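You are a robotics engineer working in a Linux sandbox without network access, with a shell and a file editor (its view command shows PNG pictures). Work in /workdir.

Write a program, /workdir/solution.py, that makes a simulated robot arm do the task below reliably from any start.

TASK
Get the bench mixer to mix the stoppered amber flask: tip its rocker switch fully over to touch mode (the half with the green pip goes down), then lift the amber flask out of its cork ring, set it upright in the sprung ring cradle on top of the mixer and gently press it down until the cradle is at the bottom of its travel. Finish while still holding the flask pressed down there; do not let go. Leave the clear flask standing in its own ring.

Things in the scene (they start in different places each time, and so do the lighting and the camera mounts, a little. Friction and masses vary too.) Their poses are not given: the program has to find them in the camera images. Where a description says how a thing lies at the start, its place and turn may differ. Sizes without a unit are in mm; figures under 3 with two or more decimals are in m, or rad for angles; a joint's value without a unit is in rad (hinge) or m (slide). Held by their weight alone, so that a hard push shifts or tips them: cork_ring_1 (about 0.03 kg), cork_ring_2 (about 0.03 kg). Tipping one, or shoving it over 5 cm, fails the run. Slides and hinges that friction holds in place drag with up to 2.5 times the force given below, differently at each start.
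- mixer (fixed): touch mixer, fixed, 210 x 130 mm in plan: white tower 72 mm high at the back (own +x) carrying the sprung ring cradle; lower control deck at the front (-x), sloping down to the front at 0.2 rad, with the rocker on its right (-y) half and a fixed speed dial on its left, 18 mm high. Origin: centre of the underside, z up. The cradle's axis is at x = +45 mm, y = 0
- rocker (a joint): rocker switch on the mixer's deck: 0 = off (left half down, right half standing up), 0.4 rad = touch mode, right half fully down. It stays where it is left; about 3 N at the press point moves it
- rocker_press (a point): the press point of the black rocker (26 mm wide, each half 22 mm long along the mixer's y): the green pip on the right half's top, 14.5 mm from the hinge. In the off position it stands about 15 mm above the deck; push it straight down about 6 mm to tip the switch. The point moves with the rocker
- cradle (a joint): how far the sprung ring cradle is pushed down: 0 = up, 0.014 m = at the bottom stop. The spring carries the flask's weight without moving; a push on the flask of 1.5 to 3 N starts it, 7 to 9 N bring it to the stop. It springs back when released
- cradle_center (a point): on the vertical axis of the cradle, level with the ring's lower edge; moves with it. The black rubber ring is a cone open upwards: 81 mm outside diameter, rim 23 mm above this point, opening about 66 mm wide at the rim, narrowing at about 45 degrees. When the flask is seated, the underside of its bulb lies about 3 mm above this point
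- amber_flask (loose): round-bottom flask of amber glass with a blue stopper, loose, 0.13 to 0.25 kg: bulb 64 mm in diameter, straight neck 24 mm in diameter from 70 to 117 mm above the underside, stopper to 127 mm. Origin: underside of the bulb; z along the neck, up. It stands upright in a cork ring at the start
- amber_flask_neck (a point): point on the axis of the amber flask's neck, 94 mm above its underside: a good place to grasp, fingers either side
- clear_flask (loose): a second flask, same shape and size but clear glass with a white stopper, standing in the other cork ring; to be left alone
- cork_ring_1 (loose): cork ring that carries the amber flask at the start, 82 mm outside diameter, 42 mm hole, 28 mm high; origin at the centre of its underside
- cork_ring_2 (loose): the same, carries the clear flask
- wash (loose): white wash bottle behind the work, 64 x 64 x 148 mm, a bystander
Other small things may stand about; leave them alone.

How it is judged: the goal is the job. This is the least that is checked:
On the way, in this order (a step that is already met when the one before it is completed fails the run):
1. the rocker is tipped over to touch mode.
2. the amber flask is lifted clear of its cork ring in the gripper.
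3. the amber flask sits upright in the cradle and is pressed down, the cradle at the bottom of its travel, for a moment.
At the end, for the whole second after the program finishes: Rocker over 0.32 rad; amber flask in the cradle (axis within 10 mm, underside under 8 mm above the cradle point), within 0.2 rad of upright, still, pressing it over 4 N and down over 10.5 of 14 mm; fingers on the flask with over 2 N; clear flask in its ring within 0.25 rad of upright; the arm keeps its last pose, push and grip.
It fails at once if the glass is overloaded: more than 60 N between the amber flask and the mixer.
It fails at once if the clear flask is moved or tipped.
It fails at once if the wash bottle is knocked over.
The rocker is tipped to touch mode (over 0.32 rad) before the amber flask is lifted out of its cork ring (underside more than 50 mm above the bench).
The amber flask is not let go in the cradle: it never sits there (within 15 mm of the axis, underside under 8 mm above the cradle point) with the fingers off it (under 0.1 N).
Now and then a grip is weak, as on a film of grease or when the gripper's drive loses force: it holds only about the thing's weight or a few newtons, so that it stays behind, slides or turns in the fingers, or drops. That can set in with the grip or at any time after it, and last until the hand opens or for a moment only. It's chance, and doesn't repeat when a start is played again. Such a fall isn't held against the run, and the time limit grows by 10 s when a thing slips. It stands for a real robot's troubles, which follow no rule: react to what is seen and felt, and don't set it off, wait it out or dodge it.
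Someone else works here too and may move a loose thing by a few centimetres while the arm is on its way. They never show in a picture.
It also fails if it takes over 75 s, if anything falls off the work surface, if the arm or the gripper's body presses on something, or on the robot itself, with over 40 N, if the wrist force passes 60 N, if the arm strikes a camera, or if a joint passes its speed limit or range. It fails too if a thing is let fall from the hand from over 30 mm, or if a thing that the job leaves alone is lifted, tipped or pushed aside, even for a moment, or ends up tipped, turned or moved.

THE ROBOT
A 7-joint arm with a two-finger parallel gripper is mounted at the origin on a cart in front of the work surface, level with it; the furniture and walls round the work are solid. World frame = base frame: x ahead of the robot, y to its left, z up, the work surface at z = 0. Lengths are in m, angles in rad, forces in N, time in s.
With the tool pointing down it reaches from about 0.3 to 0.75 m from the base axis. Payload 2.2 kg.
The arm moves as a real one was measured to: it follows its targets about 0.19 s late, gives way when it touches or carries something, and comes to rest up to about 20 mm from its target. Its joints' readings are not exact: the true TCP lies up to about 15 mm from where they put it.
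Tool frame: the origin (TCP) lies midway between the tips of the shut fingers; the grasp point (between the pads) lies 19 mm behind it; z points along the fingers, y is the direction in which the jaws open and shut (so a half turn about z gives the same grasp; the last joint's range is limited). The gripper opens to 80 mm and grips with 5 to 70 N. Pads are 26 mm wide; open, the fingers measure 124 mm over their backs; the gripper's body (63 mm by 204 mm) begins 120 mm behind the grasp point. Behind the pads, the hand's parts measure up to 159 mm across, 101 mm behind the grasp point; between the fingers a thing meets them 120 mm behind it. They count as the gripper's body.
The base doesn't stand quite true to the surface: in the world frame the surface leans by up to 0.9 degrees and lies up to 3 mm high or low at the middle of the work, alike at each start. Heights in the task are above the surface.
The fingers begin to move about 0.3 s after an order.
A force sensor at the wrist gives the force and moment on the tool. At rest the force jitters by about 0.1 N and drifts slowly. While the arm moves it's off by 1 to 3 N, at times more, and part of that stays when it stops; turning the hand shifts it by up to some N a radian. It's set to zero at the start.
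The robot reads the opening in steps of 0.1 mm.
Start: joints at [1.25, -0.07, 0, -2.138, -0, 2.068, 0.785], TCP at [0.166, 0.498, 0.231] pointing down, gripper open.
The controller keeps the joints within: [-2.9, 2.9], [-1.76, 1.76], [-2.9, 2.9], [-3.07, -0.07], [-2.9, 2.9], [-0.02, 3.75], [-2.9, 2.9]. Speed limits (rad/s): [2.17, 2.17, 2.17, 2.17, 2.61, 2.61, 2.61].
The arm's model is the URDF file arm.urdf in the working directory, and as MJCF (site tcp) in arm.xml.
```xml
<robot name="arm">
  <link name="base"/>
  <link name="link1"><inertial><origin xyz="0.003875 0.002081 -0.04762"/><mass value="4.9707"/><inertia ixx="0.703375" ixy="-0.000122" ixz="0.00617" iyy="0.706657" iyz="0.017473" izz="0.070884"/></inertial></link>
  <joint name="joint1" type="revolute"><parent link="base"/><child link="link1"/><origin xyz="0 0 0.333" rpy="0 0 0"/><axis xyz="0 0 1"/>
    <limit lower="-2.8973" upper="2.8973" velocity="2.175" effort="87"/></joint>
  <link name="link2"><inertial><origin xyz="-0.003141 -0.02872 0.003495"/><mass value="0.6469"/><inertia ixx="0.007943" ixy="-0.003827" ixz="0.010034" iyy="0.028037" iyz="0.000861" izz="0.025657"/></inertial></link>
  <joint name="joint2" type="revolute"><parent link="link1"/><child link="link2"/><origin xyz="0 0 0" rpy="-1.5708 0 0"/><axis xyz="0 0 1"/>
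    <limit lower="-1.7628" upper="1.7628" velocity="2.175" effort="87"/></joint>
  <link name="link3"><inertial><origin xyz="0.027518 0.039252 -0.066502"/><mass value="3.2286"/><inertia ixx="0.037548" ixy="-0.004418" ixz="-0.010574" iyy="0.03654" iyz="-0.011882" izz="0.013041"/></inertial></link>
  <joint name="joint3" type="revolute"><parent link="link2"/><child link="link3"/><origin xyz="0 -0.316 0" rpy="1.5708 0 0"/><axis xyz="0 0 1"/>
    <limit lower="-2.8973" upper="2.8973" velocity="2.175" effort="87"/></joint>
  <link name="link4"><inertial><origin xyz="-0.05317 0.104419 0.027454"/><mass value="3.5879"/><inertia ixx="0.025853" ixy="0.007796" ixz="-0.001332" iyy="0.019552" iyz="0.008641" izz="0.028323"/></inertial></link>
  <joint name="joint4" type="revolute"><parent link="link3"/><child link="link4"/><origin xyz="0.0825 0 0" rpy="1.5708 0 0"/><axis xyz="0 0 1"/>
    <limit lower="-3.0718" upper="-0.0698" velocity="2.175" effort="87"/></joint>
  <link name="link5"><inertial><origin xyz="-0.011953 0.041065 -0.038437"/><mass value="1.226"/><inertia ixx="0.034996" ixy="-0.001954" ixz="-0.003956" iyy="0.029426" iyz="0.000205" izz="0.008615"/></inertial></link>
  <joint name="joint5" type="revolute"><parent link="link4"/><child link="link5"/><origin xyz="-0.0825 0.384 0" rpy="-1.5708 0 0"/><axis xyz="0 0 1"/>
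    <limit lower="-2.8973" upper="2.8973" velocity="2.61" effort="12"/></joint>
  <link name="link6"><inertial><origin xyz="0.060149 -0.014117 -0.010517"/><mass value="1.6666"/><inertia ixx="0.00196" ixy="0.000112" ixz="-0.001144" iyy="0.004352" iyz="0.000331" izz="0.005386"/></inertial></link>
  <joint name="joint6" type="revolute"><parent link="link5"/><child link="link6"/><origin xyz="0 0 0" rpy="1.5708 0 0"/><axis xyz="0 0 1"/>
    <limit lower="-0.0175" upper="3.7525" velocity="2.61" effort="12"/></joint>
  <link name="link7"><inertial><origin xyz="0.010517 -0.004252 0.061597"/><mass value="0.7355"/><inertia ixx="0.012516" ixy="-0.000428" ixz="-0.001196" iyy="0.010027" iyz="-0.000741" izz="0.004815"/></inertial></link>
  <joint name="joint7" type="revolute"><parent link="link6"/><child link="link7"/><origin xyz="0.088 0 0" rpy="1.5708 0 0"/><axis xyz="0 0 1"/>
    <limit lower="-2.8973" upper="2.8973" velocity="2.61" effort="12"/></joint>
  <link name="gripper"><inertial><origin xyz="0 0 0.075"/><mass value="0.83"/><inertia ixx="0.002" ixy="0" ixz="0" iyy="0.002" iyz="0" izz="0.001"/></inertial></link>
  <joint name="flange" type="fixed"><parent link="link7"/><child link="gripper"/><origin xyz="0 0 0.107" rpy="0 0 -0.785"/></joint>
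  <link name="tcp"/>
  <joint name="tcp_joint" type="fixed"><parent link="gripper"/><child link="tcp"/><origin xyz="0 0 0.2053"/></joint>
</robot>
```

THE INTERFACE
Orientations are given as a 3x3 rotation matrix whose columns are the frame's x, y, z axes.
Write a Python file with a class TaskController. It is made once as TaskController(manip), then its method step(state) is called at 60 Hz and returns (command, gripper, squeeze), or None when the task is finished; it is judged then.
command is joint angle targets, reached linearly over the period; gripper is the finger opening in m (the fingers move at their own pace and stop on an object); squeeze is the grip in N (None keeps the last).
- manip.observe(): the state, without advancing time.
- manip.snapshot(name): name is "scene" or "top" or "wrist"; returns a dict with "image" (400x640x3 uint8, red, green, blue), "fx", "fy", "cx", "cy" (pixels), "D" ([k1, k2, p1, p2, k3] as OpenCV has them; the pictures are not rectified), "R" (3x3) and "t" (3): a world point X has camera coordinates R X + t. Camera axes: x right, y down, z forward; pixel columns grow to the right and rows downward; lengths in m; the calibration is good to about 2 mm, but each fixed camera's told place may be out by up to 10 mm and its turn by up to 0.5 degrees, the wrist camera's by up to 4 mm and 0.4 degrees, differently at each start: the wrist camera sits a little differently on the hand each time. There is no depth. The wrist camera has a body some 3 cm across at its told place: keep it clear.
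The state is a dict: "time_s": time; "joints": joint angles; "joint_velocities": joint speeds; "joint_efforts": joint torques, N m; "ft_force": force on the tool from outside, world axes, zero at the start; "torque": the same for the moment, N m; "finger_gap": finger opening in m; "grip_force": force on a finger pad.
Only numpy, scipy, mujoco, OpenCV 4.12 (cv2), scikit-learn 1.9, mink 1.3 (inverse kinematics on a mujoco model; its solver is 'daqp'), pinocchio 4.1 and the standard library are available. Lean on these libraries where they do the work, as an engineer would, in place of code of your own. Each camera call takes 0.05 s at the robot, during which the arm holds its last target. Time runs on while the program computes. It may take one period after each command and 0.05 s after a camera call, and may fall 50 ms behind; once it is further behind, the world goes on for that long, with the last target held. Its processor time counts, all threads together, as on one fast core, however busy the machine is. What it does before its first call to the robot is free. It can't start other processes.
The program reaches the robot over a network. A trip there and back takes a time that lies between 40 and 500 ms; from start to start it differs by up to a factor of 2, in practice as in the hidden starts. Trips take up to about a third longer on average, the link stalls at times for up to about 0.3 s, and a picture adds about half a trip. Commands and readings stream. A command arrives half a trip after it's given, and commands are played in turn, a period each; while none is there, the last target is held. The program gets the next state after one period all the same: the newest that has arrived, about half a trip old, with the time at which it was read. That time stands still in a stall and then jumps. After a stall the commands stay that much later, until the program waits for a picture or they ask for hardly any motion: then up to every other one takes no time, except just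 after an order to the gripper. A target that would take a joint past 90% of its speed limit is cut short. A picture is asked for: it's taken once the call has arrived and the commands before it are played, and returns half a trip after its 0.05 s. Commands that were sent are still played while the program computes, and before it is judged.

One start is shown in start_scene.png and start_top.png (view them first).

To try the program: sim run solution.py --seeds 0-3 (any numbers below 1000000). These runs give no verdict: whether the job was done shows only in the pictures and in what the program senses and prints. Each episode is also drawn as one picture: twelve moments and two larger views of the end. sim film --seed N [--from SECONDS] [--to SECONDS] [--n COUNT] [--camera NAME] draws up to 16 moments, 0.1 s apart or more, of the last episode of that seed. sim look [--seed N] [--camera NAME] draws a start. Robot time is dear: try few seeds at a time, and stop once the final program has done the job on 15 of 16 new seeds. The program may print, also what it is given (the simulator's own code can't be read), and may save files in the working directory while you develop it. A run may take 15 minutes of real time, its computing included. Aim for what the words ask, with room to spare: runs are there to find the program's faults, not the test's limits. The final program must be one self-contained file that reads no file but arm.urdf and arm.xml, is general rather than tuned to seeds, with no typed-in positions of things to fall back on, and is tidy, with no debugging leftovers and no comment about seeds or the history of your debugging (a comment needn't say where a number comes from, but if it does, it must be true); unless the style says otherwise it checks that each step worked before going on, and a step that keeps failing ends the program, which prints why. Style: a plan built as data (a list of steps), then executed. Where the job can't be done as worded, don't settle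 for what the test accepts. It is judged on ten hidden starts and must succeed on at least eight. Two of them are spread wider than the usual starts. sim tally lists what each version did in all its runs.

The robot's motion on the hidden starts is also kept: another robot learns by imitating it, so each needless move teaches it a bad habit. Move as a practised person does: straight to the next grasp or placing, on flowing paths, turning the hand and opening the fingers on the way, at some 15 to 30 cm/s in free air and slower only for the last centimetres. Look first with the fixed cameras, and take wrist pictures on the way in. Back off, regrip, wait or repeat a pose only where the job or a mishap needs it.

View /workdir/start_scene.png

View /workdir/start_top.png

```bash
cd /workdir; ls -la; cat arm.xml; sim --help; sim run --help; sim look --help; sim film --help; nproc
```

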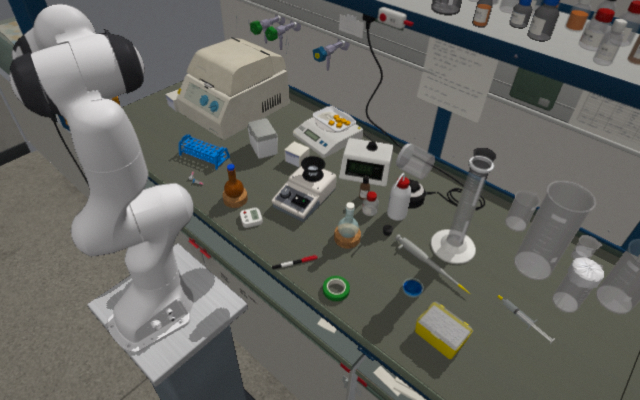

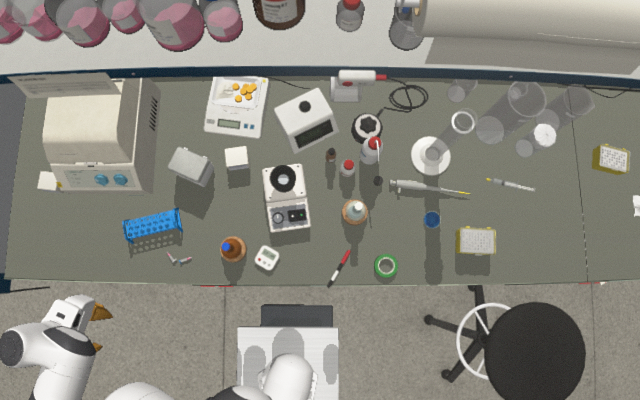

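```text
total 816
drwxr-xr-x  3 agent agent   4096 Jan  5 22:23 .
drwxr-xr-x 23 root  root    4096 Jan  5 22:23 ..
-rw-r--r--  1 agent agent   3568 Jan  1  1970 arm.urdf
-rw-r--r--  1 agent agent   2538 Jan  1  1970 arm.xml
drwxr-xr-x  2 agent agent   4096 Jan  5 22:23 pics
-rw-r--r--  1 agent agent 396448 Jan  1  1970 start_scene.png
-rw-r--r--  1 agent agent 417030 Jan  1  1970 start_top.png
<mujoco model="arm">
  <compiler angle="radian" eulerseq="XYZ"/>
  <worldbody>
    <body name="link1" pos="0 0 0.333" euler="0 0 0">
      <joint name="joint1" axis="0 0 1" range="-2.8973 2.8973" armature="0.159"/>
      <inertial pos="0.003875 0.002081 -0.04762" mass="4.9707" fullinertia="0.703375 0.706657 0.070884 -0.000122 0.00617 0.017473"/>
      <body name="link2" pos="0 0 0" euler="-1.5708 0 0">
        <joint name="joint2" axis="0 0 1" range="-1.7628 1.7628" armature="0.119"/>
        <inertial pos="-0.003141 -0.02872 0.003495" mass="0.6469" fullinertia="0.007943 0.028037 0.025657 -0.003827 0.010034 0.000861"/>
        <body name="link3" pos="0 -0.316 0" euler="1.5708 0 0">
          <joint name="joint3" axis="0 0 1" range="-2.8973 2.8973" armature="0.101"/>
          <inertial pos="0.027518 0.039252 -0.066502" mass="3.2286" fullinertia="0.037548 0.03654 0.013041 -0.004418 -0.010574 -0.011882"/>
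          <body name="link4" pos="0.0825 0 0" euler="1.5708 0 0">
            <joint name="joint4" axis="0 0 1" range="-3.0718 -0.0698" armature="0.0946"/>
            <inertial pos="-0.05317 0.104419 0.027454" mass="3.5879" fullinertia="0.025853 0.019552 0.028323 0.007796 -0.001332 0.008641"/>
            <body name="link5" pos="-0.0825 0.384 0" euler="-1.5708 0 0">
              <joint name="joint5" axis="0 0 1" range="-2.8973 2.8973" armature="0.0529"/>
              <inertial pos="-0.011953 0.041065 -0.038437" mass="1.226" fullinertia="0.034996 0.029426 0.008615 -0.001954 -0.003956 0.000205"/>
              <body name="link6" pos="0 0 0" euler="1.5708 0 0">
                <joint name="joint6" axis="0 0 1" range="-0.0175 3.7525" armature="0.0323"/>
                <inertial pos="0.060149 -0.014117 -0.010517" mass="1.6666" fullinertia="0.00196 0.004352 0.005386 0.000112 -0.001144 0.000331"/>
                <body name="link7" pos="0.088 0 0" euler="1.5708 0 0">
                  <joint name="joint7" axis="0 0 1" range="-2.8973 2.8973" armature="0.027"/>
                  <inertial pos="0.010517 -0.004252 0.061597" mass="0.7355" fullinertia="0.012516 0.010027 0.004815 -0.000428 -0.001196 -0.000741"/>
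                  <body name="gripper" pos="0 0 0.107" euler="0 0 -0.785">
                    <inertial pos="0 0 0.075" mass="0.83" diaginertia="0.002 0.002 0.001"/>
                    <site name="tcp" pos="0 0 0.2053"/>
                  </body>
                </body>
              </body>
            </body>
          </body>
        </body>
      </body>
    </body>
  </worldbody>
</mujoco>usage: sim [-h] {run,look,film,tally} ...

positional arguments:
  {run,look,film,tally}

options:
  -h, --help            show this help message and exit
usage: sim run [-h] [--seeds SEEDS] [--film] program

positional arguments:
  program

options:
  -h, --help     show this help message and exit
  --seeds SEEDS
  --film
usage: sim look [-h] [--seed SEED] [--camera CAMERA]

options:
  -h, --help       show this help message and exit
  --seed SEED
  --camera CAMERA
usage: sim film [-h] [--seed SEED] [--from START] [--to STOP] [--n N]
                [--camera CAMERA]

options:
  -h, --help       show this help message and exit
  --seed SEED
  --from START
  --to STOP
  --n N
  --camera CAMERA
4
```

```bash
cd /workdir; ls -la . pics; sim tally; for s in 1 2; do sim look --seed $s --camera top; done; sim look --seed 1 --camera wrist; sim look --seed 3; ls pics
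```

```text
.:
total 816
drwxr-xr-x  3 agent agent   4096 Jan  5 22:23 .
drwxr-xr-x 23 root  root    4096 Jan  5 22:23 ..
-rw-r--r--  1 agent agent   3568 Jan  1  1970 arm.urdf
-rw-r--r--  1 agent agent   2538 Jan  1  1970 arm.xml
drwxr-xr-x  2 agent agent   4096 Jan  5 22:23 pics
-rw-r--r--  1 agent agent 396448 Jan  1  1970 start_scene.png
-rw-r--r--  1 agent agent 417030 Jan  1  1970 start_top.png

pics:
total 8
drwxr-xr-x 2 agent agent 4096 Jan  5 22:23 .
drwxr-xr-x 3 agent agent 4096 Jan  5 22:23 ..
no runs yet
picture: /workdir/pics/look_1.png
picture: /workdir/pics/look_2.png
picture: /workdir/pics/look_3.png
picture: /workdir/pics/look_4.png
look_1.png
look_2.png
look_3.png
look_4.png
```

View /workdir/pics/look_1.png

View /workdir/pics/look_2.png

View /workdir/pics/look_3.png

View /workdir/pics/look_4.png

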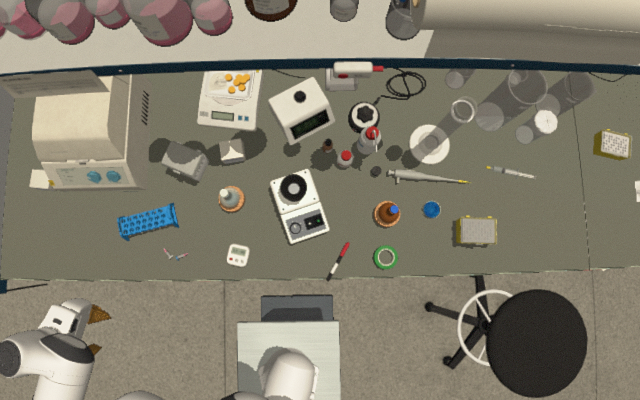

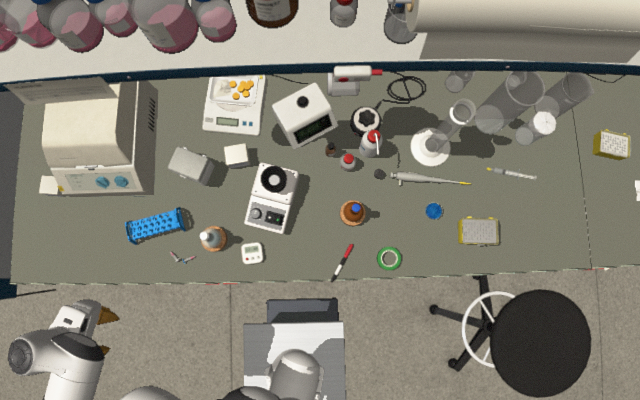

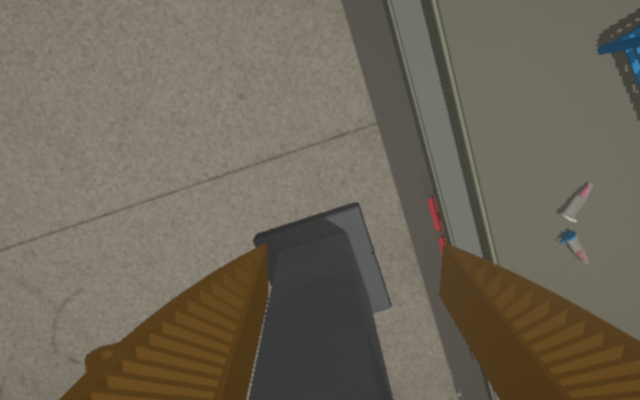

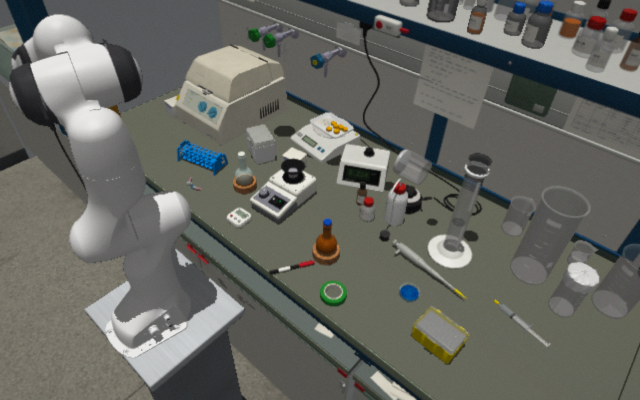

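```bash
cd /workdir; mkdir -p data; cat > probe0.py <<'E'
import pickle,time,os,numpy as np
class TaskController:
    def __init__(s,m): s.m=m
    def step(s,st):
        d={}
        for n in ("top","scene","wrist"):
            d[n]=s.m.snapshot(n); print(n,s.m.observe()['time_s'])
        d['st']=st
        k=len([f for f in os.listdir('data') if f.startswith('s')])
        name='data/s_%d_%d.pkl'%(time.time()*1000,os.getpid())
        pickle.dump(d,open(name,'wb')); print(name)
        return None
E
time sim run probe0.py --seeds 0-11; ls data
```

```text
seed 0: ran (2.32 s)
  peaks (forces smoothed over 0.04 s; joint_speed as a share of its limit): {'wrist_N': 0.07, 'joint_speed': 0.0}
  printed:
    top 0.2333
    scene 0.5917
    wrist 0.9167
    data/s_1799188009281_1000.pkl
seed 1: ran (2.13 s)
  peaks (forces smoothed over 0.04 s; joint_speed as a share of its limit): {'wrist_N': 0.07, 'joint_speed': 0.0}
  printed:
    top 0.1917
    scene 0.4583
    wrist 0.7583
    data/s_1799188008179_1001.pkl
seed 2: ran (2.49 s)
  peaks (forces smoothed over 0.04 s; joint_speed as a share of its limit): {'wrist_N': 0.07, 'joint_speed': 0.0}
  printed:
    top 0.2917
    scene 0.6833
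    wrist 1.0833
    data/s_1799188008391_1004.pkl
seed 3: ran (2.13 s)
  peaks (forces smoothed over 0.04 s; joint_speed as a share of its limit): {'wrist_N': 0.07, 'joint_speed': 0.0}
  printed:
    top 0.2
    scene 0.45
    wrist 0.7583
    data/s_1799188008158_1006.pkl
seed 4: ran (2.48 s)
  peaks (forces smoothed over 0.04 s; joint_speed as a share of its limit): {'wrist_N': 0.07, 'joint_speed': 0.0}
  printed:
    top 0.3083
    scene 0.675
    wrist 1.0583
    data/s_1799188013807_1033.pkl
seed 5: ran (2.42 s)
  peaks (forces smoothed over 0.04 s; joint_speed as a share of its limit): {'wrist_N': 0.07, 'joint_speed': 0.0}
  printed:
    top 0.425
    scene 0.725
    wrist 1.0333
    data/s_1799188013642_1036.pkl
seed 6: ran (2.33 s)
  peaks (forces smoothed over 0.04 s; joint_speed as a share of its limit): {'wrist_N': 0.07, 'joint_speed': 0.0}
  printed:
    top 0.2583
    scene 0.6
    wrist 0.9417
    data/s_1799188013924_1039.pkl
seed 7: ran (2.53 s)
  peaks (forces smoothed over 0.04 s; joint_speed as a share of its limit): {'wrist_N': 0.07, 'joint_speed': 0.0}
  printed:
    top 0.2833
    scene 0.7167
    wrist 1.0833
    data/s_1799188015368_1042.pkl
seed 8: ran (2.18 s)
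  peaks (forces smoothed over 0.04 s; joint_speed as a share of its limit): {'wrist_N': 0.07, 'joint_speed': 0.0}
  printed:
    top 0.225
    scene 0.5
    wrist 0.8083
    data/s_1799188019735_1065.pkl
seed 9: ran (2.38 s)
  peaks (forces smoothed over 0.04 s; joint_speed as a share of its limit): {'wrist_N': 0.07, 'joint_speed': 0.0}
  printed:
    top 0.25
    scene 0.6167
    wrist 0.9583
    data/s_1799188019127_1068.pkl
seed 10: ran (2.6 s)
  peaks (forces smoothed over 0.04 s; joint_speed as a share of its limit): {'wrist_N': 0.07, 'joint_speed': 0.0}
  printed:
    top 0.3167
    scene 0.7333
    wrist 1.175
    data/s_1799188019153_1071.pkl
seed 11: ran (2.17 s)
  peaks (forces smoothed over 0.04 s; joint_speed as a share of its limit): {'wrist_N': 0.07, 'joint_speed': 0.0}
  printed:
    top 0.225
    scene 0.5083
    wrist 0.775
    data/s_1799188020165_1074.pkl
12 run
s_1799188008158_1006.pkl
s_1799188008179_1001.pkl
s_1799188008391_1004.pkl
s_1799188009281_1000.pkl
s_1799188013642_1036.pkl
s_1799188013807_1033.pkl
s_1799188013924_1039.pkl
s_1799188015368_1042.pkl
s_1799188019127_1068.pkl
s_1799188019153_1071.pkl
s_1799188019735_1065.pkl
s_1799188020165_1074.pkl

real	0m16.086s
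user	0m0.022s
sys	0m0.004s
```

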